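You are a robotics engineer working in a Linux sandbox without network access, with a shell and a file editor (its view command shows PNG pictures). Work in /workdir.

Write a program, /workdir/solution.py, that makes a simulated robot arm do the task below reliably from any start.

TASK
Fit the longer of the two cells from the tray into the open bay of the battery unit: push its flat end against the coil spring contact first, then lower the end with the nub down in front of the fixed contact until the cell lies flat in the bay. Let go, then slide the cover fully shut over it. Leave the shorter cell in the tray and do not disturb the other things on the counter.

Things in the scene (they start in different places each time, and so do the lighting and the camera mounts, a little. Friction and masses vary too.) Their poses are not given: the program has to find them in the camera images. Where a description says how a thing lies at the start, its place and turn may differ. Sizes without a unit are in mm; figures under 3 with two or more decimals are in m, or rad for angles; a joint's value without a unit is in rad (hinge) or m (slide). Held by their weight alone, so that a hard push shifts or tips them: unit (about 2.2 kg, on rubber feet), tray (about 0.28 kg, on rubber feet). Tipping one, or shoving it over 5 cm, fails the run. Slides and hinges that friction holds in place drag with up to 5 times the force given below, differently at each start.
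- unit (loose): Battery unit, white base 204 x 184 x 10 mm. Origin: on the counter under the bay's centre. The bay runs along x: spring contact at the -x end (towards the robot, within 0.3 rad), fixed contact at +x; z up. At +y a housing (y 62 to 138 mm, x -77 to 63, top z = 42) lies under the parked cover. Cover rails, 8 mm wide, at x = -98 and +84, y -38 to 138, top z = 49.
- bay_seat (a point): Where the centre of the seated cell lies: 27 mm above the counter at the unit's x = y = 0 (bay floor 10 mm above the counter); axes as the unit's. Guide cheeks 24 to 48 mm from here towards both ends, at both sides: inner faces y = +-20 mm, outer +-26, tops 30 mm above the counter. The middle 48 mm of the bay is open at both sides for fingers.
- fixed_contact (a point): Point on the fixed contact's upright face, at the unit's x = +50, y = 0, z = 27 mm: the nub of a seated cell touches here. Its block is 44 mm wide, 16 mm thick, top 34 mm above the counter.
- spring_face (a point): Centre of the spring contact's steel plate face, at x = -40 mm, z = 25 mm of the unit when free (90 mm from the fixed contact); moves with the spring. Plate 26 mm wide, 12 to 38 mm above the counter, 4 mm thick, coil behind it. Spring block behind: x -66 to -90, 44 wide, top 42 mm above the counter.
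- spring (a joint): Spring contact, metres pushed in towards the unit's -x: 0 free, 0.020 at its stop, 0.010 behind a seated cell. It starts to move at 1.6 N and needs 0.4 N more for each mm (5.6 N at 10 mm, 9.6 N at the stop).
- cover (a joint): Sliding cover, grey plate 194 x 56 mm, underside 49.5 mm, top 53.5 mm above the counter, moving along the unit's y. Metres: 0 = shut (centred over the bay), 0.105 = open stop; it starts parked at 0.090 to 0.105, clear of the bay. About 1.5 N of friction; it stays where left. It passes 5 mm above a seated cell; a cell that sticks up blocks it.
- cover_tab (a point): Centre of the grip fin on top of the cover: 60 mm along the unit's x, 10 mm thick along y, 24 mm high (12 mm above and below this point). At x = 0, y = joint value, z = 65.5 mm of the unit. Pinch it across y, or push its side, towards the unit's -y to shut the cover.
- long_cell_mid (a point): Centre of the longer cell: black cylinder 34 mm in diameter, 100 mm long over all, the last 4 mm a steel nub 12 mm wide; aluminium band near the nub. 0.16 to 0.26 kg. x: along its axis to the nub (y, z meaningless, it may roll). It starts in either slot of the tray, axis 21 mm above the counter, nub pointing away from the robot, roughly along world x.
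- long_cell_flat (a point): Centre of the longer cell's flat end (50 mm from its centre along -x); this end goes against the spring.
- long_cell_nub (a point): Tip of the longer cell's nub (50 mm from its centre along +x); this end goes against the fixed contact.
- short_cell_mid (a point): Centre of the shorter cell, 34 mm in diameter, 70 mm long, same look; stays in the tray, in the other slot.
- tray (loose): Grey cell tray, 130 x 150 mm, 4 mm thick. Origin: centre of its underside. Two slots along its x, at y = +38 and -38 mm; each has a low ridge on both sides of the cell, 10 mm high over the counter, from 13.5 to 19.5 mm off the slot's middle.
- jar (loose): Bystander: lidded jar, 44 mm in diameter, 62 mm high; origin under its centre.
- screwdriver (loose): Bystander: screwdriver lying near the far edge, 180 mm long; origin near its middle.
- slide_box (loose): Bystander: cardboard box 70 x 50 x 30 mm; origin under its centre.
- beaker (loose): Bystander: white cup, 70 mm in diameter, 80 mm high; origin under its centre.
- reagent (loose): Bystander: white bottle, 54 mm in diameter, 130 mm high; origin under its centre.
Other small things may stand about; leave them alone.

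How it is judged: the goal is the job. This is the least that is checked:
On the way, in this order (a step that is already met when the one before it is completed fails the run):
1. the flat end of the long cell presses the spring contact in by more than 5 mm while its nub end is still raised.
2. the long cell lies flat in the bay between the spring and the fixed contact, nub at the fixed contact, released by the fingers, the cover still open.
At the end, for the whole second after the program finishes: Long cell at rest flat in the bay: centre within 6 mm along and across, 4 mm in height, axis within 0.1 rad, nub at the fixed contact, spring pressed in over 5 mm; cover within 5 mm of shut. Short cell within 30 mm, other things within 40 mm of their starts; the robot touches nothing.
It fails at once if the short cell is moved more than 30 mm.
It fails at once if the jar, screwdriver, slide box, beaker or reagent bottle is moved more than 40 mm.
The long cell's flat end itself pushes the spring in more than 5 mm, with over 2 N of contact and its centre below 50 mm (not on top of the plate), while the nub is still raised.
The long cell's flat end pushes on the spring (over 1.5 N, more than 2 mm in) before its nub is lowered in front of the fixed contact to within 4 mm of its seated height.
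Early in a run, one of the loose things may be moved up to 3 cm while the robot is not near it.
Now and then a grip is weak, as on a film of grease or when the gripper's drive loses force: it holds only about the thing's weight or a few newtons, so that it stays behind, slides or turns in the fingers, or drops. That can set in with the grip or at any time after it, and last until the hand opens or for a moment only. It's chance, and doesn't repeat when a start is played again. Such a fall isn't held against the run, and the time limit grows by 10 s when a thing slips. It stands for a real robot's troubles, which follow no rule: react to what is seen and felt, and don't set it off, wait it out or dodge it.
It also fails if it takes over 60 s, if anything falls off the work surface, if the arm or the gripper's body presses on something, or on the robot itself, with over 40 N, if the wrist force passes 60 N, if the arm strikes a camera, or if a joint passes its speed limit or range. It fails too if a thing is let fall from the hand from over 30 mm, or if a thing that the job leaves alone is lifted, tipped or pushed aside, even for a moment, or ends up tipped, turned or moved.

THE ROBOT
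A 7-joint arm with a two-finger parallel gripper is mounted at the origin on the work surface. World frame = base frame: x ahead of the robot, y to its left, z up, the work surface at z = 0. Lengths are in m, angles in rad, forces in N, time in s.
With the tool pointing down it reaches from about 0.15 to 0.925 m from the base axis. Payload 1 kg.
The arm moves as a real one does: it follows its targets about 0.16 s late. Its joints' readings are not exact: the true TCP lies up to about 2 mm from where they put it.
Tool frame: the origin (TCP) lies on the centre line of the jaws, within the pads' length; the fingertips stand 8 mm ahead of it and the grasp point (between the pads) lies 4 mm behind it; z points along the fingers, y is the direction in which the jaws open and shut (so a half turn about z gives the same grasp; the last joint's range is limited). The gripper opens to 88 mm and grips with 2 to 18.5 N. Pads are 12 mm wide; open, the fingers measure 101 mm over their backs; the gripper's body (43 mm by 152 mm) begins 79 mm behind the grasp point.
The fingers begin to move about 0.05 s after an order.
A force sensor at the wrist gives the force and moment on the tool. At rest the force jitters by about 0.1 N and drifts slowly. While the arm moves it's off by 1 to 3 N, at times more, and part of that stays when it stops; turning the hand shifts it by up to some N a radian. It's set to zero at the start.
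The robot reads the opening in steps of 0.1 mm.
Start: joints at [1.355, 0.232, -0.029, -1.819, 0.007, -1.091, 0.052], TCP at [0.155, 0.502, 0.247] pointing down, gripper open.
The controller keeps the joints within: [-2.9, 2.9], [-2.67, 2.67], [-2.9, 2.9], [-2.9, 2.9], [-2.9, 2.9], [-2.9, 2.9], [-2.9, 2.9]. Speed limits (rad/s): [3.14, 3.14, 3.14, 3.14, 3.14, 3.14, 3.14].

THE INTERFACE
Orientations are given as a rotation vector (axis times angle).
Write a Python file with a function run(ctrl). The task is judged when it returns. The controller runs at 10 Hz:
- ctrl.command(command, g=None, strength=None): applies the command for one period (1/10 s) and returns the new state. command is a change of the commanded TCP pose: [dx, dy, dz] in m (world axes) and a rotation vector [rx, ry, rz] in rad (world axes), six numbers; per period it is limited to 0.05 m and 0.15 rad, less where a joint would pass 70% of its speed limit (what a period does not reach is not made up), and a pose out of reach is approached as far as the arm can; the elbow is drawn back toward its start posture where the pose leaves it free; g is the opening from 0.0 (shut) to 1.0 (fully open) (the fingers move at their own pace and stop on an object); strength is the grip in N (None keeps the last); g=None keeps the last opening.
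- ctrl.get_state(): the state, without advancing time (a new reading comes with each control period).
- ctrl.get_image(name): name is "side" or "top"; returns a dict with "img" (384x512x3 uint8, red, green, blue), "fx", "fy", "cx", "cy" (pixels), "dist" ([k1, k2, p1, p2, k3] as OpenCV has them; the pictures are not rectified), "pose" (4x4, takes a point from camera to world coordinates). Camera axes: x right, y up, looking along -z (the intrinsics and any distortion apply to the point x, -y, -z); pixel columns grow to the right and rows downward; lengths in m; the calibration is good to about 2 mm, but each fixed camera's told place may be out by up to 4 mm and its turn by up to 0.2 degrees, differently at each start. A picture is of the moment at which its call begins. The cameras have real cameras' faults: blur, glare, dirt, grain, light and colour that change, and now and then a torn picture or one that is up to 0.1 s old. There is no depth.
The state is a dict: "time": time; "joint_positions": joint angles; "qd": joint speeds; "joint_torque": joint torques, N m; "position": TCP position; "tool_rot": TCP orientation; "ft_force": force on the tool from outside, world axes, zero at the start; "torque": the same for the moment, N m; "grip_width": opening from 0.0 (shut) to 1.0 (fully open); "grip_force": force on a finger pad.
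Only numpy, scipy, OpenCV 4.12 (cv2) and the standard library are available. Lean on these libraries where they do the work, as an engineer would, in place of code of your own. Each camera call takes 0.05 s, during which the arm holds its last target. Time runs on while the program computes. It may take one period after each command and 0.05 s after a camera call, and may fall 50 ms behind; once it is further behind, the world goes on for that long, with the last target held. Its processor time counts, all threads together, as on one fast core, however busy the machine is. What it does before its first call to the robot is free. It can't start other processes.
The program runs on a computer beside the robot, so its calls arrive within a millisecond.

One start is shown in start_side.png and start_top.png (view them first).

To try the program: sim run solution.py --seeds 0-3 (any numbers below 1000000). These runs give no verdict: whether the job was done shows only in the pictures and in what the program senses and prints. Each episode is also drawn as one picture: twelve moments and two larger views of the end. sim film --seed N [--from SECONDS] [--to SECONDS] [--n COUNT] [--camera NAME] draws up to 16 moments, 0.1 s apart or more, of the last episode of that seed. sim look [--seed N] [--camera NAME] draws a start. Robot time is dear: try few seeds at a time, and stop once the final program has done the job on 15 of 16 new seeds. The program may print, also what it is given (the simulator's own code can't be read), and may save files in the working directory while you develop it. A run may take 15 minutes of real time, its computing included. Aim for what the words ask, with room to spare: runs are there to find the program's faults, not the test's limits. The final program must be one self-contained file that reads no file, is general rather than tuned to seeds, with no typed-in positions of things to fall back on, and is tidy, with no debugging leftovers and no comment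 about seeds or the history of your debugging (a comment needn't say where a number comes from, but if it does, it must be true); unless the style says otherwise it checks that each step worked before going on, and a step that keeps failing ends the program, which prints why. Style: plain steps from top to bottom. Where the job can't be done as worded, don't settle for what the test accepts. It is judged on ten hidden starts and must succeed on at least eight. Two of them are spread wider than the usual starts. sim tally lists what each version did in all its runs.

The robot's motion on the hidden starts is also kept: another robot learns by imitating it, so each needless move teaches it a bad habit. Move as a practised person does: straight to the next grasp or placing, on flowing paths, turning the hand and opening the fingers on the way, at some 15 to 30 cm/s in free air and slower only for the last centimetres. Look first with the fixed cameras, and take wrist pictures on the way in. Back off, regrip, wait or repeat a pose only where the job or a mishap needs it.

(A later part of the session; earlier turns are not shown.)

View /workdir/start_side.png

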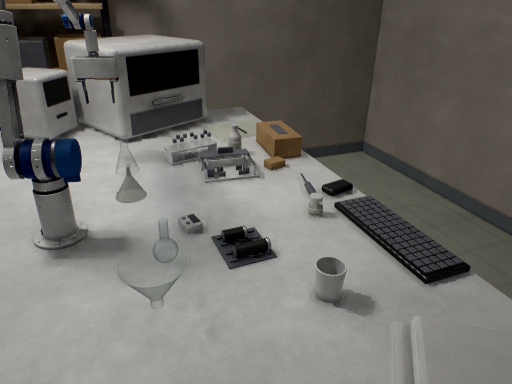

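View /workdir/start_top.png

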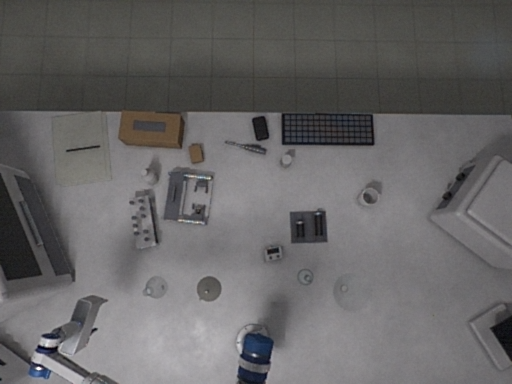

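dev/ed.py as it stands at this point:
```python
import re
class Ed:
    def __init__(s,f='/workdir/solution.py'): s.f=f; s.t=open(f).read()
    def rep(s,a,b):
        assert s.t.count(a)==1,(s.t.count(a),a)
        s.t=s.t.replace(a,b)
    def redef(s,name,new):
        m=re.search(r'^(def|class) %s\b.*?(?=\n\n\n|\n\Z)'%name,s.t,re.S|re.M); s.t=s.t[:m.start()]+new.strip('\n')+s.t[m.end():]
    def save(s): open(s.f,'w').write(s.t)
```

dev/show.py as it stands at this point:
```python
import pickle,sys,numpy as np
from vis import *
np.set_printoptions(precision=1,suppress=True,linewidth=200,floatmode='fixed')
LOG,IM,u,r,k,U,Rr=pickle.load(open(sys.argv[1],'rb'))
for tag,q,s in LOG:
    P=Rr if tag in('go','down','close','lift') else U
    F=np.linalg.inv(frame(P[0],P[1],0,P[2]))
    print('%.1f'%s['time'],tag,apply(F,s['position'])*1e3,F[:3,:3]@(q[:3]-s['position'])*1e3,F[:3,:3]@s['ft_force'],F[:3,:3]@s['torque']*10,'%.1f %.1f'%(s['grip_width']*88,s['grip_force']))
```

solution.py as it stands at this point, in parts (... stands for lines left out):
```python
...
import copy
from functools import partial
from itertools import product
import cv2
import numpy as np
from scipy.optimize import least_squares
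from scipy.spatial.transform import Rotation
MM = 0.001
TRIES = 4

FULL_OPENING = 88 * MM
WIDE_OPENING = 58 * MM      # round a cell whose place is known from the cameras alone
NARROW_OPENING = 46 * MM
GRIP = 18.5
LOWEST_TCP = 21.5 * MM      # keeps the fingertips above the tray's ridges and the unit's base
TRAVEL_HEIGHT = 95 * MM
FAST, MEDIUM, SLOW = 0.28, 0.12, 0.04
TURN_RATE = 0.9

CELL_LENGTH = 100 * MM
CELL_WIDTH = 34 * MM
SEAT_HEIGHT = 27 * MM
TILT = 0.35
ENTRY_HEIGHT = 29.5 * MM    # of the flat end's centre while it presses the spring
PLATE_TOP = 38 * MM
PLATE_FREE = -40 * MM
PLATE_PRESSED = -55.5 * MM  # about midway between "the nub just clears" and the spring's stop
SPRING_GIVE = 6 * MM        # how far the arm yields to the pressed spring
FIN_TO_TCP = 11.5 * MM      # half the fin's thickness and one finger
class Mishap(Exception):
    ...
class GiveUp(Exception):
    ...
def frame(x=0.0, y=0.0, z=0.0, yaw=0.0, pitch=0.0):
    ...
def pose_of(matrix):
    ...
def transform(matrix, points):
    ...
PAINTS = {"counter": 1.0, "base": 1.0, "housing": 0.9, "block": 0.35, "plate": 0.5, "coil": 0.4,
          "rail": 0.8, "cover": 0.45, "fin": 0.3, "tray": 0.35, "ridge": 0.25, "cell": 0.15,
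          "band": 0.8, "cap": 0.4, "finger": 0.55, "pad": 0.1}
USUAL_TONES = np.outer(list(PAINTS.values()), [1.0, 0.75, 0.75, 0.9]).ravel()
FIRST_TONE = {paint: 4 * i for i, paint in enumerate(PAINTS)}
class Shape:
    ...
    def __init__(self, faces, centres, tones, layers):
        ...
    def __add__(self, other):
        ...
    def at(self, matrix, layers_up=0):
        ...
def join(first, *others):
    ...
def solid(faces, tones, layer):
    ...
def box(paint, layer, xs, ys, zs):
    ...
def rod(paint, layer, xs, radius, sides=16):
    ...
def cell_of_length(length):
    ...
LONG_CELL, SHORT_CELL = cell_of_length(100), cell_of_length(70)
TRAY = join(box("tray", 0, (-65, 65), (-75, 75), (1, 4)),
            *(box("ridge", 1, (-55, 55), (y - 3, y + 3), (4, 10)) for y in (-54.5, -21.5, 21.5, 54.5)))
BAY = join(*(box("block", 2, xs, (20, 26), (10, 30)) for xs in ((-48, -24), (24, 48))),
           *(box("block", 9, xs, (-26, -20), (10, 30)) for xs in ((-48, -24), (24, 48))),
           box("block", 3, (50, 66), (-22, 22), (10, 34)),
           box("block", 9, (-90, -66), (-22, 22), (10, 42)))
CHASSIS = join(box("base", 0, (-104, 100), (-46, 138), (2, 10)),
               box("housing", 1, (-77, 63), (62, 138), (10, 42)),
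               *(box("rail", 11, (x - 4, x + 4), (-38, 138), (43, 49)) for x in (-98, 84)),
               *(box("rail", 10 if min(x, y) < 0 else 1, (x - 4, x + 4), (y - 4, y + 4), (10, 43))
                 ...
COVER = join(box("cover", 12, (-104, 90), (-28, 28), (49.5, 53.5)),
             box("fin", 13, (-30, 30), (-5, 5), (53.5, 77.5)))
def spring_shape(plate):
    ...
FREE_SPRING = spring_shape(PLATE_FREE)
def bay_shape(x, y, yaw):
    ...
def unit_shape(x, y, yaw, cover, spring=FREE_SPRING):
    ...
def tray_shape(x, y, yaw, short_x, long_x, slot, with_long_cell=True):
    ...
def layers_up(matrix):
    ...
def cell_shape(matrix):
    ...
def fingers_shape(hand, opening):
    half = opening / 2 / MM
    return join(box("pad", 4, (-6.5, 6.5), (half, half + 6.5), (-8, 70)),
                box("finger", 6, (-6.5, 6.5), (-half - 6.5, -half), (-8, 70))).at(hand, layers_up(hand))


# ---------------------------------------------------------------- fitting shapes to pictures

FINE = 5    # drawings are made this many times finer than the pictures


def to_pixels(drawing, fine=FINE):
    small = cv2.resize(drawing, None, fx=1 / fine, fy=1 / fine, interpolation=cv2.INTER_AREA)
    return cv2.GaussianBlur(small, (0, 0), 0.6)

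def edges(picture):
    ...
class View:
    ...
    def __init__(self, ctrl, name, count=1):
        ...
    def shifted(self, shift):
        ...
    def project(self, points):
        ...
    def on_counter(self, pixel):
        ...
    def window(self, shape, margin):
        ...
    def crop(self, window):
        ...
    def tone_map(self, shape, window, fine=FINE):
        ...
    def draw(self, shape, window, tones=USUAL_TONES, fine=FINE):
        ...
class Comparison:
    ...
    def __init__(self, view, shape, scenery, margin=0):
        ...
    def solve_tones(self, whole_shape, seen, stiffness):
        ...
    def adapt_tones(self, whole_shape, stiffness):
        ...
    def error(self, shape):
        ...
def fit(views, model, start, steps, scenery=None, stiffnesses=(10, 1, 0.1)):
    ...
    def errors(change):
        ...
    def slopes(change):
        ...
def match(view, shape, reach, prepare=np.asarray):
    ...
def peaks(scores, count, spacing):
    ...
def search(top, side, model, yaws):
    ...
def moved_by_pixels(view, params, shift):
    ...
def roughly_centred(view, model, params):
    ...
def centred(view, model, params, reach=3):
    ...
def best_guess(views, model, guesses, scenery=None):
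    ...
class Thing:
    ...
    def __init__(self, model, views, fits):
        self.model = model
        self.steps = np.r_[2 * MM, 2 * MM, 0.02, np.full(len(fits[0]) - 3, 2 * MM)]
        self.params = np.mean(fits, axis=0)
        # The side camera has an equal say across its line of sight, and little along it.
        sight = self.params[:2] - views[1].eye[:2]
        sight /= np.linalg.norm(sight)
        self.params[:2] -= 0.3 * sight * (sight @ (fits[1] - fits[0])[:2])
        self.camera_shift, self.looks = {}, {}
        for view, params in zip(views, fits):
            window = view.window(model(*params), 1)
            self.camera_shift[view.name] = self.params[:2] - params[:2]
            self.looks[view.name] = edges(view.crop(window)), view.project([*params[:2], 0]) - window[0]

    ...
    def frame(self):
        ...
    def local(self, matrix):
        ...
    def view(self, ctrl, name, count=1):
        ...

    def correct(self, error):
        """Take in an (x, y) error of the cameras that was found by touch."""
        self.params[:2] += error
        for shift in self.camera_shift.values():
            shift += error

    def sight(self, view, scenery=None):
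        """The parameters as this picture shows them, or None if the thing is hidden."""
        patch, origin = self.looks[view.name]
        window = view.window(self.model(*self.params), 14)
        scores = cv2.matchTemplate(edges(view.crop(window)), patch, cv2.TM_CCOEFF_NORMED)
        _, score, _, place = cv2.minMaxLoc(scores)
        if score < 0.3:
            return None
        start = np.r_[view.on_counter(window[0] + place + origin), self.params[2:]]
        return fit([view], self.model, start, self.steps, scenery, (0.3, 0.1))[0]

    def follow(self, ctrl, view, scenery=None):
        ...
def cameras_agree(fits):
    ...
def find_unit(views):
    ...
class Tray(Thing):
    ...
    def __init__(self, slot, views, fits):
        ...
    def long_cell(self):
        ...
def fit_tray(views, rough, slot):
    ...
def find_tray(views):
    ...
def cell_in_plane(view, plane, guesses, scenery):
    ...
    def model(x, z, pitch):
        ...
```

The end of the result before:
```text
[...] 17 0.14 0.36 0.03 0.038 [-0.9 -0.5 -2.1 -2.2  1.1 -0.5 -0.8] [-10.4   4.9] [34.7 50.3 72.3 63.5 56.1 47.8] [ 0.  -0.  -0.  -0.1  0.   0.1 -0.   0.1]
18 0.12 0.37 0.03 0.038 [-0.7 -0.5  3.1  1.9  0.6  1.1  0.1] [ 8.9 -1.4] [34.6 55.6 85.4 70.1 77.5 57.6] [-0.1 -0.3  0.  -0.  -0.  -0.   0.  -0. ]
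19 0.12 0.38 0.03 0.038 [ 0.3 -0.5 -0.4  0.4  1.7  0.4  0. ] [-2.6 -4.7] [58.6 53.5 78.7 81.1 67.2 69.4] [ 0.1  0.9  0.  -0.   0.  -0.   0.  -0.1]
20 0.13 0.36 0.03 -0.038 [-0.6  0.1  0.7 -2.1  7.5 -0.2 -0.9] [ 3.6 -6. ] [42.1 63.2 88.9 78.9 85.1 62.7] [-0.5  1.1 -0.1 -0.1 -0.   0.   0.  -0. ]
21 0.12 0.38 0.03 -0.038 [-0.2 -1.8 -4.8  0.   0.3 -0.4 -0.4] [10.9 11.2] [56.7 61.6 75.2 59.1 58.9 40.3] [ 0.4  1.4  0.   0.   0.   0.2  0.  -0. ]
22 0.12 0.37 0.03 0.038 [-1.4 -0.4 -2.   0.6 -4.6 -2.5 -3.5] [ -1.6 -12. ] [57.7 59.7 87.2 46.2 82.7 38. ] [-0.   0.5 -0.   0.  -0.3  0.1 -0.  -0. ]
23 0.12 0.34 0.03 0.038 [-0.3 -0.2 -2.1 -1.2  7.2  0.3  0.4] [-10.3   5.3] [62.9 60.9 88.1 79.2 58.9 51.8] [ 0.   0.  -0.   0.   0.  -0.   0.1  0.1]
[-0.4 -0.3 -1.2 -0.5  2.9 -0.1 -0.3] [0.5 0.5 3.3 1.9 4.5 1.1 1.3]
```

```bash
cd /workdir/dev; python3 - <<'E'
from ed import *
e=Ed()
e.rep("edges(view.crop(window)), view.project([*params[:2], 0]) - window[0]","view.crop(window), view.project([*params[:2], 0]) - window[0]")
e.rep("edges(view.crop(window)), patch, cv2","edges(view.crop(window)), edges(patch), cv2")
e.rep('''    def sight(self''','''    def paste(self, view, picture):
        """Put the thing as it first looked into `picture`, where `view` shows it now."""
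        patch, origin = self.looks[view.name]
        move = np.c_[np.eye(2), view.project(self.frame[:3, 3]) - origin]
        cv2.warpAffine(patch, move, picture.shape[::-1], picture, borderMode=cv2.BORDER_TRANSPARENT)

    def sight(self''')
e.t+='''

def find_things(ctrl):
    """The unit, the tray and the pictures in which they were found."""
    for _ in range(TRIES):
        views = [View(ctrl, name, 3) for name in ("top", "side")]
        unit, tray = find_unit(views), find_tray(views)
        if unit and tray:
            return unit, tray, views
    raise GiveUp("the cameras do not agree on where the unit and the tray are")


def cell_in_bay(ctrl, arm, unit):
    """The frame of the cell if it lies or leans in the bay, else None."""
    guesses = [(0, SEAT_HEIGHT, 0)] + [(x * MM, SEAT_HEIGHT + CELL_LENGTH / 2 * abs(tilt) + z * MM, tilt)
                                       for tilt, z in ((0.12, 0), (0.25, 0), (-0.15, 0), (-0.3, 0), (0, 26))
                                       for x in (-6, 0, 6, 12, 18)]
    scenery = unit_shape(*unit.params, spring_shape(-CELL_LENGTH / 2)) + arm.fingers
    cell, score = cell_in_plane(unit.view(ctrl, "side", 3), unit.frame, guesses, scenery)
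    return unit.frame @ cell if score > CELL_SEEN else None


def newly_dark(view, first_view, things):
    """How much darker (0 to 1) each pixel is than it was at the start."""
    before = first_view.grey.copy()
    for thing in things:
        thing.paste(view, before)
    ratio = (view.grey + 5) / (cv2.erode(before, np.ones((2, 2))) + 5)
    return np.clip(1 - ratio / np.median(ratio), 0, 1)


def dark_bars(views, darkness, low, high):
    """Poses between the corners `low` and `high` at which both cameras see a cell-sized dark bar."""
    pitch = 5 * MM
    xs, ys = np.meshgrid(np.arange(low[0], high[0], pitch), np.arange(low[1], high[1], pitch))
    dy, dx = np.mgrid[-14:15, -14:15] * pitch
    poses, scores = [], []
    for z in np.array([17, 27, 42, 58]) * MM:
        grid = np.dstack([xs, ys, np.full_like(xs, z)])
        plan = sum(cv2.remap(dark, np.float32(view.project(grid)), None, cv2.INTER_LINEAR)
                   for view, dark in zip(views, darkness))
        for yaw in np.linspace(-np.pi / 2, np.pi / 2, 16, endpoint=False):
            along, across = dx * np.cos(yaw) + dy * np.sin(yaw), dy * np.cos(yaw) - dx * np.sin(yaw)
            outside = np.maximum(abs(along) - CELL_LENGTH / 2, abs(across) - CELL_WIDTH / 2)
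            bar, rim = outside < 0, (outside >= 0) & (outside < 15 * MM)
            poses.append((z, yaw))
            scores.append(cv2.filter2D(plan, -1, bar / bar.sum() - 0.5 * rim / rim.sum()))
    best = np.argmax(scores, axis=0)
    return [np.r_[xs[row, column], ys[row, column], poses[best[row, column]], 0]
            for _, (column, row) in peaks(np.max(scores, axis=0), 3, 6)]


def find_stray_cell(ctrl, unit, tray, first_views):
    """The frame of the long cell, wherever it has come to rest near the tray and the unit."""
    def model(*pose):
        return cell_shape(frame(*pose))

    steps = np.array([2 * MM, 2 * MM, 2 * MM, 0.04, 0.04])
    scenery = unit_shape(*unit.params) + tray.model(*tray.params, with_long_cell=False)
    places = [unit.params[:2], tray.params[:2]]
    last = np.full(5, np.inf)
    for _ in range(2 * TRIES):
        views = [View(ctrl, name, 3).shifted((unit.camera_shift[name] + tray.camera_shift[name]) / 2)
                 for name in ("top", "side")]
        if np.isfinite(last).all():
            pose, score = fit(views, model, last, steps, scenery, (1, 0.1))
            if score > CELL_SEEN and np.linalg.norm(pose[:3] - last[:3]) < 3 * MM:
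                return frame(*pose)
        darkness = [newly_dark(view, first, (unit, tray)) for view, first in zip(views, first_views)]
        bars = dark_bars(views, darkness, np.min(places, 0) - 0.2, np.max(places, 0) + 0.2)
        guesses = [pose_of(tray.long_cell)] + [bar + [0, 0, 0, turn, 0] for bar in bars for turn in (0, np.pi)]
        last, _ = max((fit(views, model, guess, steps, scenery) for guess in guesses), key=lambda f: f[1])
    raise GiveUp("the long cell is not to be seen at rest anywhere")


# ---------------------------------------------------------------- the arm

class Arm:
    """Moves the hand along straight legs that flow into one another.

    The hand's frame is the tool's with z up. What is sent is the mean of the last few
    targets, which eases starts and stops and rounds the corners between legs.
    """

    SMOOTHING = 4

    def __init__(self, ctrl):
        self.ctrl = ctrl
        self.state = ctrl.get_state()
        self.forces = [self.state["ft_force"]]
        self.sent = pose_of(self.hand)
        self.targets = [self.sent] * self.SMOOTHING
        self.wanted_opening = FULL_OPENING

    @property
    def hand(self):
        matrix = frame(*self.state["position"])
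        matrix[:3, :3] = Rotation.from_rotvec(self.state["tool_rot"]).as_matrix() * [1, -1, -1]
        return matrix

    @property
    def opening(self):
        return self.state["grip_width"] * FULL_OPENING

    @property
    def fingers(self):
        return fingers_shape(self.hand, self.opening)

    def force(self, periods=1):
        return np.mean(self.forces[-periods:], axis=0)

    def step(self, target=None):
        self.targets = self.targets[1:] + [self.targets[-1] if target is None else target]
        pose = np.mean(self.targets, axis=0)
        turn = Rotation.from_matrix(frame(*pose)[:3, :3] @ frame(*self.sent)[:3, :3].T).as_rotvec()
        self.state = self.ctrl.command(np.r_[pose[:3] - self.sent[:3], turn],
                                       self.wanted_opening / FULL_OPENING, GRIP)
        self.sent = pose
        self.forces.append(self.state["ft_force"])

    def move(self, goal, speed, stop_if=None):
        """Run a leg to the frame `goal`; the hand trails behind. False if stop_if() cut it short."""
        start, end = self.targets[-1], pose_of(goal)
        seconds = max(np.linalg.norm((end - start)[:3]) / speed, np.abs(end - start)[3:].max() / TURN_RATE)
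        return self.run_through(np.linspace(start, end, 1 + max(1, round(10 * seconds)))[1:], stop_if)

    def settle(self, periods=SMOOTHING, stop_if=None):
        """Let the hand catch up with its target."""
        return self.run_through([None] * periods, stop_if)

    def run_through(self, targets, stop_if):
        for target in targets:
            self.step(target)
            if stop_if and stop_if():
                self.halt()
                return False
        return True

    def halt(self):
        self.targets = [pose_of(self.hand)] * self.SMOOTHING

    def force_guard(self, limit):
        """A stop_if that is true once the force differs from the present one by `limit`."""
        start = self.force(3)
        return lambda: np.linalg.norm(self.force() - start) > limit

    def has_cell(self):
        return abs(self.opening - CELL_WIDTH) < 3 * MM


def at_height(matrix, z):
    raised = matrix.copy()
    raised[2, 3] = z
    return raised


def grasp_of(cell):
    return at_height(cell, max(cell[2, 3], LOWEST_TCP))


def hand_for(unit, hold, plate, height, tilt):
    """The hand's frame that puts the cell, whose frame in the hand is `hold`, in line with the bay.

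    The flat end's centre is then at `height`, and its face crosses the height of the spring
    plate's top edge at the unit's x = `plate`.
    """
    flat_end = frame(plate + max(PLATE_TOP - height, 0) * np.tan(tilt), 0, height, 0, tilt)
    x, y, z, yaw, pitch = pose_of(unit.frame @ flat_end @ frame(CELL_LENGTH / 2) @ np.linalg.inv(hold))
    return frame(x, y, z, unit.params[2], np.clip(pitch, -0.7, 0.85))


# ---------------------------------------------------------------- the steps of the job

def reach_over_tray(ctrl, arm, tray):
    arm.wanted_opening = WIDE_OPENING
    arm.move(at_height(tray.long_cell, TRAVEL_HEIGHT + 15 * MM), FAST)
    tray.follow(ctrl, tray.view(ctrl, "side"))
    arm.move(at_height(tray.long_cell, TRAVEL_HEIGHT), FAST)


def lower_fingers_round(arm, cell):
    blocked = arm.force_guard(8)
    if not (arm.move(grasp_of(cell), MEDIUM, blocked) and arm.settle(stop_if=blocked)):
        raise Mishap("the fingers met something on the way down")


def feel_for_cell(arm):
    """Close gently until a finger touches, and centre the hand on the cell, lest it drag the tray.

    Returns how far (x, y) the cell lies from where the hand was sent.
    """
    across = arm.hand[:3, 1]
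    while arm.opening > CELL_WIDTH + 1.5 * MM and arm.wanted_opening > 0:
        free = arm.force(3)
        arm.wanted_opening -= 3.5 * MM
        arm.step()
        if arm.state["grip_force"] > 0.25:
            side = np.sign((arm.force() - free) @ across)
            error = ((arm.hand[:3, 3] - arm.sent[:3]) @ across + side * (arm.opening - CELL_WIDTH + MM) / 2) * across
            arm.targets = [arm.sent + np.r_[error, 0, 0]] * arm.SMOOTHING
            arm.step()
            return error[:2]
    return np.zeros(2)


def grip(arm, cell):
    """Squeeze the cell; return its frame in the hand."""
    arm.wanted_opening = 0
    for _ in range(5):
        arm.step()
        if arm.has_cell() and arm.state["grip_force"] > 0.7 * GRIP:
            return np.linalg.inv(grasp_of(cell)) @ cell
    raise Mishap("the grip is weak" if arm.has_cell() else "the fingers missed the cell")


def look_at_hold(ctrl, arm, unit, view, hold, spring=FREE_SPRING):
    """The cell's frame in the hand. A marked change from `hold` is looked at again, at rest."""
    def measure(picture):
        x, _, z, _, _ = pose_of(hold)
        guesses = list(product(x + np.linspace(-16, 16, 5) * MM, [z], np.linspace(-1.2, 1.2, 9)))
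        return cell_in_plane(picture, arm.hand, guesses, unit_shape(*unit.params, spring) + arm.fingers)

    change = pose_of(measure(view)[0]) - pose_of(hold)
    if np.linalg.norm(change[:3]) < 2.5 * MM and abs(change[4]) < 0.06:
        return hold
    arm.settle(1)
    seen, score = measure(unit.view(ctrl, "side", 3))
    return seen if score > CELL_SEEN else hold


def has_slipped_far(hold):
    """Whether the fingers would foul the bay's cheeks, or the hand lean too much."""
    x, _, _, _, pitch = pose_of(hold)
    return not -18 * MM < x < 8 * MM or abs(pitch) > 0.35


def carry_over_bay(ctrl, arm, unit, hold):
    """Bring the cell over the bay, nub raised; return how it lies in the hand by then."""
    def lost():
        return not arm.has_cell()

    over_bay = at_height(hand_for(unit, hold, PLATE_FREE + 9 * MM, ENTRY_HEIGHT, TILT), TRAVEL_HEIGHT)
    if not (arm.move(at_height(frame(*arm.targets[-1]), TRAVEL_HEIGHT), 1.5 * MEDIUM, lost)
            and arm.move(over_bay, FAST, lost) and arm.settle(stop_if=lost)):
        raise Mishap("the cell slipped out of the fingers")
    view = unit.view(ctrl, "side")
    unit.follow(ctrl, view, cell_shape(arm.hand @ hold) + arm.fingers)
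    return look_at_hold(ctrl, arm, unit, view, hold)


def lean_cell_in_bay(arm, unit, hold, reason):
    """Set the cell down for a new grip: flat end on the bay's floor, nub end on the contact's block."""
    landed = arm.force_guard(12)
    if arm.move(hand_for(unit, hold, PLATE_FREE + 2 * MM, SEAT_HEIGHT, 0.28), SLOW, landed):
        arm.settle(stop_if=landed)
    raise Mishap(reason)


def insert_cell(ctrl, arm, unit, hold):
    """Lower the flat end into the bay, press the spring in with it, then lower the nub end."""
    def load():
        return (arm.force() - free) @ unit.frame[:3, :3]

    def trouble():
        return not arm.has_cell() or np.linalg.norm(load()) > 14

    def go(plate, height, tilt, speed):
        if not arm.move(hand_for(unit, hold, plate, height, tilt), speed, trouble):
            raise Mishap("the cell jammed in the bay" if arm.has_cell() else "the cell slipped out in the bay")

    free = arm.force(2)
    if arm.hand[2, 3] > TRAVEL_HEIGHT - 10 * MM:
        go(PLATE_FREE + 11 * MM, ENTRY_HEIGHT + 20 * MM, TILT, 2 * SLOW)
    if has_slipped_far(hold):
        lean_cell_in_bay(arm, unit, hold, "the cell shifted in the fingers on the way")
    go(PLATE_FREE + 6 * MM, ENTRY_HEIGHT, TILT, 1.5 * SLOW)

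    # Press the spring, and see and feel that it went in.
    go(PLATE_PRESSED - SPRING_GIVE, ENTRY_HEIGHT, TILT, SLOW)
    arm.settle(stop_if=trouble)
    hold = look_at_hold(ctrl, arm, unit, unit.view(ctrl, "side"), hold, spring_shape(PLATE_PRESSED))
    if load()[0] < 4.5 or has_slipped_far(hold):
        lean_cell_in_bay(arm, unit, hold, "the cell slid in the fingers instead of pressing the spring in")

    # Swing the nub down about the plate's top edge, leaning on the spring as much as before.
    give = (arm.hand[:3, 3] - arm.sent[:3]) @ unit.frame[:3, 0]
    go(PLATE_PRESSED - give, ENTRY_HEIGHT, 0.7 * TILT, SLOW)
    go(PLATE_PRESSED - give, ENTRY_HEIGHT, 0, 0.6 * SLOW)

    # Press the cell onto the floor and let the spring take it to the fixed contact.
    go(PLATE_PRESSED - give, SEAT_HEIGHT - MM, 0, 0.5 * SLOW)
    go(-CELL_LENGTH / 2 - give / 2, SEAT_HEIGHT - 2 * MM, 0, SLOW)
    arm.settle(3, trouble)


def let_go(arm):
    arm.wanted_opening = max(arm.wanted_opening, NARROW_OPENING)
    arm.halt()
    if arm.settle(10, lambda: arm.opening > CELL_WIDTH + 3 * MM):
        raise GiveUp("the fingers do not open")


def is_seated(unit, cell):
    x, _, z, _, pitch = pose_of(unit.local(cell))
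    return abs(x) < 5 * MM and abs(z - SEAT_HEIGHT) < 3 * MM and abs(pitch) < 0.07


def reach_for_stray_cell(ctrl, arm, unit, tray, first_views):
    """Draw the hand out of the cameras' way, find the cell and come back over it."""
    x, y, z, yaw, _ = pose_of(arm.hand)
    arm.move(frame(x, y, max(z, TRAVEL_HEIGHT), yaw), MEDIUM)
    arm.move(frame(*(np.array([x, y]) * CLEAR_RADIUS / np.hypot(x, y)), CLEAR_HEIGHT, yaw), FAST)
    arm.settle()
    for thing in (unit, tray):
        thing.follow(ctrl, thing.view(ctrl, "top"))
    cell = find_stray_cell(ctrl, unit, tray, first_views)
    x, y, _, yaw, pitch = pose_of(cell)
    if abs(yaw - np.arctan2(y, x)) > 2.6 or abs(pitch) > 0.8:
        raise GiveUp("the long cell has fallen so that the hand cannot take it the right way round")
    arm.move(at_height(cell, TRAVEL_HEIGHT + 15 * MM), FAST)
    return cell


def push_cover(arm, unit):
    """Push the fin with shut fingers until the cover meets its stop; true if it went all the way."""
    def behind_fin(cover, z):
        return unit.frame @ frame(0, cover + FIN_TO_TCP, z)

    def cover_felt():
        return unit.local(arm.hand)[1, 3] - FIN_TO_TCP

    def at_stop():
        return cover_felt() < -3 * MM or (arm.force() - sliding) @ unit.frame[:3, 1] > 3

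    start, over_fin = unit.params[3] + 15 * MM, TRAVEL_HEIGHT + 10 * MM
    arm.move(at_height(frame(*arm.targets[-1]), TRAVEL_HEIGHT - 10 * MM), 1.5 * MEDIUM)
    arm.move(behind_fin(start / 2, over_fin), FAST)
    arm.wanted_opening = 0
    arm.move(behind_fin(start, over_fin), FAST)
    jammed = arm.force_guard(16)
    # The push slopes down a little, which presses the unit onto its feet.
    if arm.move(behind_fin(start, 72 * MM), MEDIUM, jammed) and arm.move(behind_fin(3 * MM, 69 * MM), MEDIUM, jammed):
        sliding = arm.force(4)
        arm.move(behind_fin(-25 * MM, 68 * MM), 0.5 * SLOW, at_stop)
    cover = cover_felt()
    arm.move(behind_fin(cover + 10 * MM, 75 * MM), MEDIUM)
    arm.move(behind_fin(cover + 20 * MM, over_fin + 10 * MM), MEDIUM)
    arm.settle()
    return cover


def shut_cover(ctrl, arm, unit, cell):
    for _ in range(TRIES - 1):
        unit.params[3] = felt = push_cover(arm, unit)
        view = unit.view(ctrl, "side", 3)
        model = partial(unit_shape, spring=spring_shape(-CELL_LENGTH / 2))
        unit.params, _ = fit([view], model, unit.params, unit.steps, cell_shape(cell) + arm.fingers)
        if (felt + unit.params[3]) / 2 < 3.5 * MM:
            return
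    raise GiveUp("the cover does not go fully shut")


def fit_cell(ctrl, arm, unit, tray, first_views):
    """Take the cell from the tray and seat it, with a new grip after each mishap; return its frame."""
    cell, in_bay = tray.long_cell, False
    for attempt in range(TRIES):
        try:
            lower_fingers_round(arm, cell)
            if attempt == 0:
                error = feel_for_cell(arm)
                tray.correct(error)
                unit.correct(error)
            hold = grip(arm, cell)
            if not in_bay:
                unit.follow(ctrl, unit.view(ctrl, "top"))
                hold = carry_over_bay(ctrl, arm, unit, hold)
            insert_cell(ctrl, arm, unit, hold)
        except Mishap as mishap:
            print(f"Mishap: {mishap}.")
        let_go(arm)
        cell = cell_in_bay(ctrl, arm, unit)
        if cell is not None and is_seated(unit, cell):
            return cell
        print("The cell is not seated; taking it again.")
        in_bay = cell is not None and np.linalg.norm((cell - arm.hand)[:2, 3]) < 40 * MM
        if not in_bay:
            cell = reach_for_stray_cell(ctrl, arm, unit, tray, first_views)
    raise GiveUp(f"the cell is not seated after {TRIES} tries")


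def run(ctrl):
    cv2.setNumThreads(1)
    arm = Arm(ctrl)
    try:
        unit, tray, first_views = find_things(ctrl)
        reach_over_tray(ctrl, arm, tray)
        cell = fit_cell(ctrl, arm, unit, tray, first_views)
        shut_cover(ctrl, arm, unit, cell)
        print("Done: the long cell is seated and the cover is shut.")
    except GiveUp as reason:
        print(f"Stopped: {reason}.")
'''
e.rep("FAST, MEDIUM","CLEAR_RADIUS, CLEAR_HEIGHT = 0.30, 0.20     # where the hand hides nothing from the cameras\nFAST, MEDIUM")
e.rep("FINE = 5    #","CELL_SEEN = 0.15    # the least score of a fit at which the cell counts as being there\nFINE = 5            #")
e.save()
E
cat > wrap.py <<'E'

# ---- development wrapper
import pickle as _pk
np.set_printoptions(precision=1,suppress=True,linewidth=200,floatmode='fixed')
_L=[];_I=[];_S={'tag':'','t0':0}
def _fmt(r):
    if isinstance(r,np.ndarray): return str((pose_of(r) if r.shape==(4,4) else r)*1e3)
    if isinstance(r,tuple): return ' '.join(map(_fmt,r))
    if isinstance(r,Thing): return str(r.params*1e3)
    if isinstance(r,(float,np.floating)): return '%.4f'%r
    return '' if isinstance(r,list) else str(r)
def _tr(f,tag=True,show=True):
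    def g(*a,**k):
        if tag: _S['tag']=f.__name__; _S['t0']=_S['c'].get_state()['time']; _S[f.__name__]=_S.get(f.__name__,0)+1
        r=f(*a,**k)
        if f.__name__=='find_things': _S['u'],_S['t']=r[:2]
        if f.__name__=='sight': print('  %.1f'%_S['c'].get_state()['time'],'sight',type(a[0]).__name__,a[1].name,None if r is None else (r-a[0].params)*1e3)
        elif show: print('  %.1f'%_S['c'].get_state()['time'],f.__name__,_fmt(r))
        return r
    return g
for _n in 'find_things feel_for_cell push_cover find_stray_cell'.split(): globals()[_n]=_tr(globals()[_n])
for _n in 'reach_over_tray lower_fingers_round grip carry_over_bay insert_cell lean_cell_in_bay let_go reach_for_stray_cell press_spring lower_nub'.split():
    if _n in globals(): globals()[_n]=_tr(globals()[_n],True,False)
cell_in_plane=_tr(cell_in_plane,False); Thing.sight=_tr(Thing.sight,False)
class _P:
    def __init__(s,c): s.c=c; s.done=False
    def get_state(s): return s.c.get_state()
    def get_image(s,n):
        r=s.c.get_image(n); _I.append((_S['tag'],n,s.c.get_state(),r,copy.deepcopy([(_S[k].params,_S[k].camera_shift) for k in 'ut']) if 'u' in _S else None)); return r
    def command(s,c,g=None,n=None):
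        if FAULT and not s.done:
            tag,dt,kind=FAULT
            if _S['tag']==tag and s.c.get_state()['time']-_S['t0']>=dt: _S['on']=_S.get('on',0)+1
            elif _S.get('on'): _S['on']+=1
            if _S.get('on'):
                if g>.1: s.done=True
                elif kind=='drop':
                    if _S['on']<=1: g=.44
                    else: s.done=True
                else: n=kind
        st=s.c.command(c,g,n); _L.append((_S['tag'],np.array(c),st,_S['u'].frame,_S['t'].frame)); return st
_run=run
def run(ctrl):
    _S['c']=ctrl
    try: _run(_P(ctrl))
    finally:
        print('  unit end',_S['u'].params*1e3); t=_S['t']; t.model=partial(t.model,with_long_cell=False); t.sight(t.view(ctrl,'top'))
        k=int(_I[0][3]['pose'][0][3]*1e7); print('  log',k)
        _pk.dump((_L,_I),open('/workdir/data/r_%d.pkl'%k,'wb'))
E
cat > go.sh <<'E'
#!/bin/bash
cd /workdir; (cat solution.py; echo "FAULT=${2:-None}"; cat dev/wrap.py) > dev/logged.py; sim run dev/logged.py --seeds $1
E
chmod +x go.sh; cat > show.py <<'E'
import pickle,sys; sys.path.insert(0,'/workdir')
from solution import *
np.set_printoptions(precision=1,suppress=True,linewidth=200,floatmode='fixed')
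L,I=pickle.load(open('/workdir/data/r_%s.pkl'%sys.argv[1],'rb')); q=I[0][2]['position'].copy()
a,b=map(float,sys.argv[2:4])
for tag,c,s,U,T in L:
    q+=c[:3]
    F=np.linalg.inv(T if np.linalg.norm(T[:2,3]-q[:2])<np.linalg.norm(U[:2,3]-q[:2]) else U)
    if a<=s['time']<=b: print('%.2f'%s['time'],tag[:8],transform(F,s['position'])*1e3,'%.2f'%Rotation.from_rotvec(s['tool_rot']).as_matrix()[2,0],F[:3,:3]@(q-s['position'])*1e3,F[:3,:3]@s['ft_force'],'%.1f %.1f'%(s['grip_width']*88,s['grip_force']))
E
./go.sh 1-3; python3 show.py 3731099 3.5 30
```

```text
seed 1: ran (16.46 s, 0.66 s of it while the program computed)
  peaks (forces smoothed over 0.04 s; joint_speed as a share of its limit): {'wrist_N': 14.66, 'joint_speed': 0.23}
  printed:
      0.8 find_things [626.8 119.7 270.4  95.3] [ 595.1 -231.1 -192.9   -4.6    0.7] 
      3.8 sight Tray side [-0.0 -0.1  0.7  0.1  0.0]
      5.5 feel_for_cell [-0.9 -4.8]
      5.8 sight Thing top [21.7 -9.4 -3.4 -1.0]
      5.8 sight Thing top [21.7 -9.5 -3.3 -1.0]
      7.8 sight Thing side [ 0.4 -2.0  2.6 -0.3]
      7.9 cell_in_plane [ -1.5   0.0  -0.2   0.0 -29.7] 0.4714
      9.7 cell_in_plane [ -1.5   0.0  -0.5   0.0 -12.3] 0.4907
      11.2 cell_in_plane [ 0.0  0.0 27.0  0.0 -0.1] 0.3240
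      14.9 push_cover -0.0009
    Done: the long cell is seated and the cover is shut.
      unit end [648.1 101.9 274.8   0.2]
      15.2 sight Tray top [-0.0  0.6 -0.9 -0.1  0.0]
      log 3731099
seed 2: ran (16.55 s, 0.7 s of it while the program computed)
  peaks (forces smoothed over 0.04 s; joint_speed as a share of its limit): {'wrist_N': 13.6, 'joint_speed': 0.22}
  printed:
      0.8 find_things [ 605.8   35.6 -238.3  100.5] [ 529.0 -131.2 -203.4   -5.7   -2.0] 
      3.6 sight Tray side [ 0.2 -0.1  2.2 -0.2 -0.2]
      5.4 feel_for_cell [-0.6 -3.1]
      5.6 sight Thing top [15.4  9.5  4.8  0.9]
      5.6 sight Thing top [14.7  9.4  1.6  1.8]
      7.4 sight Thing side [ -0.1   1.1 -11.0  -1.9]
      7.4 cell_in_plane [ -12.2    0.0    0.1    0.0 -222.3] 0.0568
      7.8 cell_in_plane [ -13.3    0.0    0.5    0.0 -265.0] 0.0556
      9.6 cell_in_plane [ 0.3  0.0 -0.5  0.0  1.1] 0.5819
      11.1 cell_in_plane [-0.5  0.0 28.2  0.0 -0.7] 0.3397
      15.0 push_cover 0.0018
    Done: the long cell is seated and the cover is shut.
      unit end [ 619.8   42.0 -248.0    0.3]
      15.2 sight Tray top [ 0.3  0.7 -2.2 -0.1  0.0]
      log 3827861
seed 3: ran (16.22 s, 0.72 s of it while the program computed)
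  peaks (forces smoothed over 0.04 s; joint_speed as a share of its limit): {'wrist_N': 11.83, 'joint_speed': 0.23}
  printed:
      0.8 find_things [584.5   7.4  49.3  98.1] [ 568.9 -221.7  -81.1    5.1   -2.3] 
      4.0 sight Tray side [-0.1  0.0 -0.3 -0.6 -0.5]
      5.8 feel_for_cell [0.0 0.0]
      5.9 sight Thing top [20.8 -8.6  4.9  1.9]
      6.0 sight Thing top [20.8 -8.7  6.3  2.1]
      7.8 sight Thing side [ -0.3   0.2 -10.3  -3.2]
      7.9 cell_in_plane [ -0.5   0.0  -0.8   0.0 -23.7] 0.4726
      9.7 cell_in_plane [-0.6  0.0 -1.8  0.0 25.6] 0.3412
      11.3 cell_in_plane [ 1.4  0.0 25.4  0.0 -6.5] 0.3563
      14.7 push_cover 0.0035
    Done: the long cell is seated and the cover is shut.
      unit end [604.9  -2.6  45.4   0.4]
      14.9 sight Tray top [ 0.1 -0.0  3.4  0.9  0.0]
      log 3960485
seed 1 drawn, picture: /workdir/pics/film_29_1.png
seed 2 drawn, picture: /workdir/pics/film_29_2.png
seed 3 drawn, picture: /workdir/pics/film_29_3.png
3 run
3.58 reach_ov [-95.6 135.3 134.2] 0.00 [ 29.4 -27.7  -8.3] [-1.6 -0.4 -1.5] 58.0 0.0
3.67 reach_ov [-76.6 115.4 129.8] 0.00 [ 29.5 -27.7  -8.4] [-1.8 -0.1 -1.5] 58.0 0.0
3.77 reach_ov [-57.5  95.5 125.3] 0.00 [ 29.5 -27.6  -8.5] [-0.7  1.0 -0.1] 58.0 0.0
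3.92 reach_ov [-33.7  69.8 119.1] 0.00 [ 20.1 -16.9  -9.4] [-2.6 -0.4 -1.9] 58.0 0.0
4.03 lower_fi [-21.6  57.1 113.9] 0.00 [ 17.5 -14.1 -13.4] [-2.8  0.1 -0.5] 58.0 0.0
4.12 lower_fi [-11.0  46.2 106.1] 0.00 [ 11.7  -8.2 -16.5] [-1.1 -0.7  0.3] 58.0 0.0
4.22 lower_fi [-3.8 40.0 95.4] 0.00 [  4.5  -2.0 -18.8] [-0.4 -0.8 -0.7] 58.0 0.0
4.33 lower_fi [-0.3 38.4 83.4] 0.00 [  1.0  -0.4 -19.0] [-0.8 -0.1  0.2] 58.0 0.0
4.42 lower_fi [ 1.2 38.5 71.2] 0.00 [ -0.5  -0.5 -19.0] [-0.8 -1.0  1.0] 58.0 0.0
4.53 lower_fi [ 1.1 38.8 58.6] 0.00 [ -0.4  -0.8 -18.7] [0.4 0.8 0.5] 58.0 0.0
4.62 lower_fi [ 0.9 38.8 46.3] 0.00 [ -0.2  -0.8 -15.6] [0.2 0.1 0.2] 58.0 0.0
4.72 lower_fi [ 0.7 38.8 35.9] 0.00 [  0.0  -0.8 -11.4] [-0.7 -0.1  0.5] 58.0 0.0
4.83 lower_fi [ 0.6 38.7 28.5] 0.00 [ 0.1 -0.7 -7.0] [-0.9  0.5 -0.4] 58.0 0.0
4.92 lower_fi [ 0.6 38.6 24.1] 0.00 [ 0.1 -0.6 -2.6] [-1.3 -0.0 -0.4] 58.0 0.0
5.03 feel_for [ 0.7 38.5 22.4] 0.00 [-0.0 -0.5 -0.9] [-1.1 -0.3  0.1] 55.9 0.0
5.12 feel_for [ 0.5 38.4 21.1] -0.00 [ 0.2 -0.4  0.4] [-0.9 -0.1  0.3] 52.6 0.0
5.22 feel_for [ 0.5 38.5 20.9] -0.00 [ 0.2 -0.5  0.6] [-1.1  0.2  0.3] 49.1 0.0
5.33 feel_for [ 0.7 38.5 21.3] 0.00 [ 0.1 -0.5  0.2] [-1.3 -0.1  0.5] 45.6 0.0
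5.42 feel_for [ 0.7 37.6 21.7] 0.00 [-0.0  0.4 -0.2] [-1.0 -1.8 -0.6] 42.1 0.8
5.53 feel_for [ 0.7 36.9 21.8] 0.00 [ 0.0 -3.8 -0.3] [-0.7 -1.0 -0.2] 40.7 0.5
5.62 grip [ 0.7 39.8 21.9] 0.00 [-0.0 -1.8 -0.4] [-1.9 -2.8  0.4] 36.5 1.5
5.72 grip [ 0.6 38.4 22.0] 0.00 [ 0.1 -0.4 -0.4] [-1.5 -0.8  0.2] 33.3 18.5
5.92 carry_ov [ 0.7 38.5 22.0] 0.00 [ 0.0 -0.5  4.1] [-1.3 -0.8 -2.3] 33.3 18.5
6.03 carry_ov [-0.0 39.6 24.2] -0.00 [ 0.7 -1.6 11.0] [-1.2 -0.1 -2.7] 33.3 18.5
6.12 carry_ov [-0.9 39.9 31.1] -0.00 [ 1.6 -1.9 18.0] [-1.1  0.6 -2.8] 33.3 18.5
6.22 carry_ov [-1.0 39.4 43.1] -0.00 [ 1.7 -1.4 24.3] [-1.7  1.2 -2.0] 33.3 18.5
6.33 carry_ov [ 0.3 39.3 59.6] 0.00 [ 0.4  5.8 21.7] [-1.7 -0.6 -3.1] 33.3 18.5
6.42 carry_ov [ 1.4 42.4 75.1] 0.01 [-0.5 17.1 15.3] [-0.8  0.7 -1.3] 33.3 18.5
6.53 carry_ov [ 2.7 53.4 86.9] 0.02 [-1.6 27.7  8.1] [-0.5 -1.1 -1.7] 33.3 18.5
6.62 carry_ov [ 2.5 72.5 93.0] 0.04 [-1.1 37.3  2.0] [-0.4 -0.4 -2.5] 33.3 18.5
6.72 carry_ov [ 2.2 98.2 94.8] 0.07 [-0.5 40.2  0.2] [-1.5 -2.2 -1.0] 33.3 18.5
6.83 carry_ov [  2.1 126.6  95.2] 0.10 [-0.1 40.5 -0.2] [-1.7  0.0 -4.1] 33.3 18.5
6.92 carry_ov [ -70.6 -177.0   95.4] 0.13 [18.1 36.3 -0.4] [-3.0  1.8 -2.5] 33.3 18.5
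7.03 carry_ov [ -57.8 -151.4   95.4] 0.16 [18.2 36.3 -0.4] [-1.6  0.3 -1.9] 33.3 18.5
7.12 carry_ov [ -44.9 -125.8   95.4] 0.19 [18.3 36.2 -0.4] [-1.4  2.6 -0.8] 33.3 18.5
7.22 carry_ov [ -32.0 -100.2   95.4] 0.22 [18.4 36.2 -0.4] [-1.9 -0.6 -4.3] 33.3 18.5
7.33 carry_ov [-19.1 -74.6  95.4] 0.25 [18.5 36.2 -0.4] [-2.4 -0.9 -1.9] 33.3 18.5
7.42 carry_ov [ -6.6 -49.4  95.5] 0.28 [15.7 30.2 -0.5] [-1.1  0.4 -2.3] 33.3 18.5
7.53 carry_ov [  4.2 -27.6  96.4] 0.31 [11.4 21.2 -1.4] [-2.0  0.2 -2.9] 33.3 18.5
7.62 carry_ov [ 12.3 -12.2  96.9] 0.33 [ 6.6 12.2 -1.9] [-1.9  0.8 -2.6] 33.3 18.5
7.72 carry_ov [16.7 -3.6 96.3] 0.34 [ 2.2  3.6 -1.3] [-0.6  0.2 -2.1] 33.3 18.5
7.96 insert_c [18.9 -0.4 95.4] 0.34 [-0.1  0.4 -2.7] [-0.8  0.0 -2.3] 33.3 18.5
8.06 insert_c [19.4 -0.3 94.0] 0.34 [-0.7  0.3 -5.9] [-1.2  1.0 -1.9] 33.3 18.5
8.16 insert_c [19.3  0.2 90.2] 0.34 [-0.9 -0.2 -9.1] [-0.2  0.0 -2.3] 33.3 18.5
8.26 insert_c [19.0  0.6 84.1] 0.34 [ -1.1  -0.6 -11.7] [-1.3  0.1 -2.3] 33.3 18.5
8.36 insert_c [18.5  1.0 76.3] 0.34 [ -1.1  -1.0 -11.8] [-1.4  0.1 -2.5] 33.3 18.5
8.46 insert_c [18.0  1.2 68.1] 0.34 [ -1.1  -1.2 -11.0] [-0.8  0.2 -2.7] 33.3 18.5
8.56 insert_c [17.3  1.3 60.7] 0.34 [-1.9 -1.3 -8.6] [-1.1  0.6 -2.7] 33.3 18.5
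8.66 insert_c [16.1  0.9 54.9] 0.34 [-3.0 -0.9 -6.1] [-1.4  0.4 -2.9] 33.3 18.5
8.76 insert_c [14.2  0.7 50.9] 0.34 [-4.1 -0.7 -3.8] [-0.4  0.1 -2.5] 33.3 18.5
8.86 insert_c [11.5  0.6 48.5] 0.34 [-5.4 -0.6 -1.3] [-1.1 -0.3 -2.0] 33.3 18.5
8.96 insert_c [ 9.3  0.7 47.5] 0.35 [-7.2 -0.7 -0.3] [ 1.0  0.2 -1.7] 33.3 18.5
9.06 insert_c [ 6.4  0.7 48.1] 0.35 [-8.2 -0.7 -0.9] [ 2.9 -0.6 -2.2] 33.3 18.5
9.16 insert_c [ 2.9  0.8 48.6] 0.35 [-8.6 -0.8 -1.5] [ 3.7 -0.2 -1.3] 33.3 18.5
9.26 insert_c [-0.5  1.0 49.2] 0.35 [-8.1 -1.0 -2.0] [ 5.1  0.0 -1.2] 33.3 18.5
9.36 insert_c [-2.9  1.2 49.8] 0.35 [-7.7 -1.2 -2.7] [ 5.5 -0.3 -1.3] 33.3 18.5
9.46 insert_c [-4.6  1.2 50.3] 0.35 [-7.0 -1.2 -3.2] [ 6.3  0.1 -1.8] 33.3 18.5
9.56 insert_c [-5.5  1.3 50.6] 0.35 [-6.1 -1.3 -3.5] [ 7.0  0.2 -0.9] 33.3 18.5
9.76 insert_c [-6.5  1.2 50.6] 0.35 [-5.0 -1.2 -4.8] [ 6.9  0.2 -0.8] 33.3 18.5
9.86 insert_c [-7.0  1.2 50.6] 0.34 [-4.4 -1.2 -6.6] [ 7.1  0.2 -0.9] 33.3 18.5
9.96 insert_c [-6.6  1.2 49.3] 0.31 [-4.6 -1.2 -7.8] [ 6.7  0.4 -1.5] 33.3 18.5
10.06 insert_c [-6.4  1.3 47.0] 0.26 [-4.8 -1.3 -8.5] [ 8.0  0.4 -0.9] 33.3 18.5
10.16 insert_c [-5.9  1.4 44.1] 0.21 [-5.4 -1.4 -8.1] [ 7.1  0.1 -0.9] 33.3 18.5
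10.26 insert_c [-5.8  1.4 41.3] 0.16 [-5.7 -1.4 -7.6] [ 8.0 -0.2 -0.9] 33.3 18.5
10.36 insert_c [-5.8  1.4 38.6] 0.11 [-5.7 -1.4 -7.2] [ 8.2  0.5 -1.5] 33.3 18.5
10.46 insert_c [-5.9  1.2 36.2] 0.07 [-5.7 -1.2 -6.9] [ 7.9  1.7 -1.5] 33.3 18.5
10.56 insert_c [-5.9  1.0 34.0] 0.04 [-4.6 -1.0 -6.4] [ 7.4  1.1 -2.3] 33.3 18.5
10.66 insert_c [-5.1  0.7 32.5] 0.03 [-3.3 -0.7 -6.0] [ 7.1  0.7 -0.3] 33.3 18.5
10.76 insert_c [-3.8  0.6 31.4] 0.02 [-2.4 -0.6 -5.5] [ 6.5  0.6 -0.9] 33.3 18.5
10.86 insert_c [-2.6  0.5 30.3] 0.01 [-1.5 -0.5 -4.7] [ 6.4  0.6 -0.3] 33.3 18.5
10.96 insert_c [-1.2  0.5 29.6] 0.01 [-1.8 -0.5 -4.1] [ 6.1  0.5 -0.1] 33.3 18.5
11.06 let_go [-2.8  0.4 28.7] 0.01 [1.6 0.1 0.9] [-1.7  0.4  0.1] 37.4 0.0
11.31 push_cov [-2.7  0.6 29.1] 0.01 [-0.2 -0.2  4.3] [-0.7  0.5 -0.1] 46.0 0.0
11.41 push_cov [-4.1  0.7 31.6] 0.01 [ 1.2 -0.3 11.2] [-0.3  0.1 -1.4] 46.0 0.0
11.51 push_cov [-4.0  0.7 39.0] 0.00 [ 1.2 -0.3 17.8] [-0.6 -0.7 -1.1] 46.0 0.0
11.61 push_cov [-3.3  0.9 51.4] 0.00 [ 0.8  7.7 22.0] [-1.8  0.2 -0.5] 46.0 0.0
11.71 push_cov [-2.6  5.0 66.8] 0.01 [ 0.8 20.1 21.0] [-1.1 -1.3 -0.4] 46.0 0.0
11.81 push_cov [-1.4 17.9 81.7] 0.01 [ 0.3 30.4 15.8] [-0.5  0.2  0.1] 42.0 0.0
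11.91 push_cov [-0.3 38.9 93.1] 0.01 [-0.1 39.6  9.4] [-1.3  0.7  1.9] 25.7 0.0
12.01 push_cov [  0.6  65.2 100.2] 0.01 [-0.6 35.2  2.1] [ 0.9 -2.3 -0.0] 7.5 0.0
12.11 push_cov [  1.1  89.7 102.5] 0.00 [-1.1 24.3 -5.7] [-0.0  0.8 -1.7] 0.9 0.0
12.21 push_cov [  1.2 107.4 101.0] 0.01 [ -1.2  13.5 -12.5] [-0.5  0.9  1.4] 0.4 0.0
12.31 push_cov [  2.1 117.1  94.7] 0.01 [ -2.1   0.9 -14.5] [0.1 0.5 0.0] 0.4 0.0
12.41 push_cov [  1.3 118.4  85.8] 0.00 [ -1.3  -6.4 -11.3] [-1.2 -0.2  0.9] 0.4 0.0
12.51 push_cov [  0.5 115.5  78.3] 0.00 [ -0.5 -12.3  -6.8] [-1.3  1.0  1.4] 0.4 0.0
12.61 push_cov [  0.3 108.1  73.9] 0.00 [ -0.3 -16.8  -2.7] [-0.7  0.8  0.2] 0.4 0.0
12.71 push_cov [  0.6 102.0  73.1] 0.00 [ -0.6 -22.5  -2.2] [-4.7  6.2  8.3] 0.4 3.3
12.81 push_cov [ 1.0 91.9 72.7] 0.00 [ -1.0 -24.2  -2.2] [-3.5  6.8  6.4] 0.4 3.3
12.91 push_cov [ 1.1 80.6 72.5] 0.00 [ -1.1 -24.7  -2.3] [-2.9  6.3  7.4] 0.4 3.3
13.01 push_cov [ 1.2 69.0 72.4] 0.00 [ -1.2 -25.0  -2.5] [-4.5  5.4  8.0] 0.4 3.3
13.11 push_cov [ 1.3 57.3 72.2] 0.00 [ -1.3 -25.1  -2.7] [-2.8  7.9  7.6] 0.4 3.3
13.21 push_cov [ 1.5 45.8 71.9] 0.00 [ -1.5 -22.9  -2.6] [-2.1  6.5  8.9] 0.4 3.3
13.31 push_cov [ 1.6 35.5 71.6] 0.00 [ -1.6 -19.6  -2.6] [-1.0  6.9  7.2] 0.4 3.3
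13.41 push_cov [ 1.7 27.4 71.3] 0.00 [ -1.7 -15.9  -2.4] [-2.3  5.7  6.6] 0.4 3.2
13.51 push_cov [ 1.7 21.6 71.2] 0.00 [ -1.7 -12.1  -2.3] [-2.3  6.3  7.7] 0.4 3.2
13.61 push_cov [ 1.8 18.1 71.1] 0.00 [ -1.8 -10.6  -2.3] [-2.1  5.7  7.4] 0.4 3.2
13.71 push_cov [ 1.8 15.6 71.0] 0.00 [ -1.8 -10.1  -2.3] [-2.4  6.2  7.2] 0.4 3.2
13.81 push_cov [ 1.8 13.4 71.0] 0.00 [-1.8 -9.9 -2.4] [-1.8  5.8  6.7] 0.4 3.2
13.91 push_cov [ 1.8 11.3 70.9] 0.00 [-1.8 -9.8 -2.4] [-1.9  6.1  7.4] 0.4 3.2
14.01 push_cov [ 1.8 10.6 70.9] 0.00 [ -1.8 -11.1  -2.4] [-2.8  9.0  8.4] 0.4 4.6
14.11 push_cov [ 1.9 10.6 70.9] 0.00 [ -1.8 -13.1  -2.5] [-3.6 10.4  9.8] 0.4 5.4
14.21 push_cov [ 1.8 10.6 70.9] 0.00 [-0.5  2.5  1.0] [-3.6  9.3  9.6] 0.4 4.8
14.31 push_cov [ 1.9 11.0 70.9] 0.00 [-1.0  5.4  5.4] [-0.6  0.4 -0.2] 0.4 0.1
14.41 push_cov [ 0.6 12.5 73.4] 0.00 [-0.2  8.0 10.6] [-0.8  0.6 -0.1] 0.4 0.0
14.51 push_cov [-0.9 16.7 79.5] -0.00 [ 0.9  8.8 15.5] [-0.8  1.1 -1.1] 0.4 0.0
14.61 push_cov [-0.8 21.8 89.5] -0.00 [ 0.8  6.3 15.5] [-0.2  0.6  0.1] 0.4 0.0
14.71 push_cov [  0.0  25.6 100.2] 0.00 [-0.0  4.1 11.4] [-0.6  0.6  0.2] 0.4 0.0
14.81 push_cov [  0.4  28.1 108.5] 0.00 [-0.4  2.5  6.5] [-0.6  0.0 -0.3] 0.4 0.0
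14.91 push_cov [  0.4  29.4 113.2] 0.00 [-0.4  1.2  1.8] [-0.8  0.2  0.5] 0.4 0.0
```

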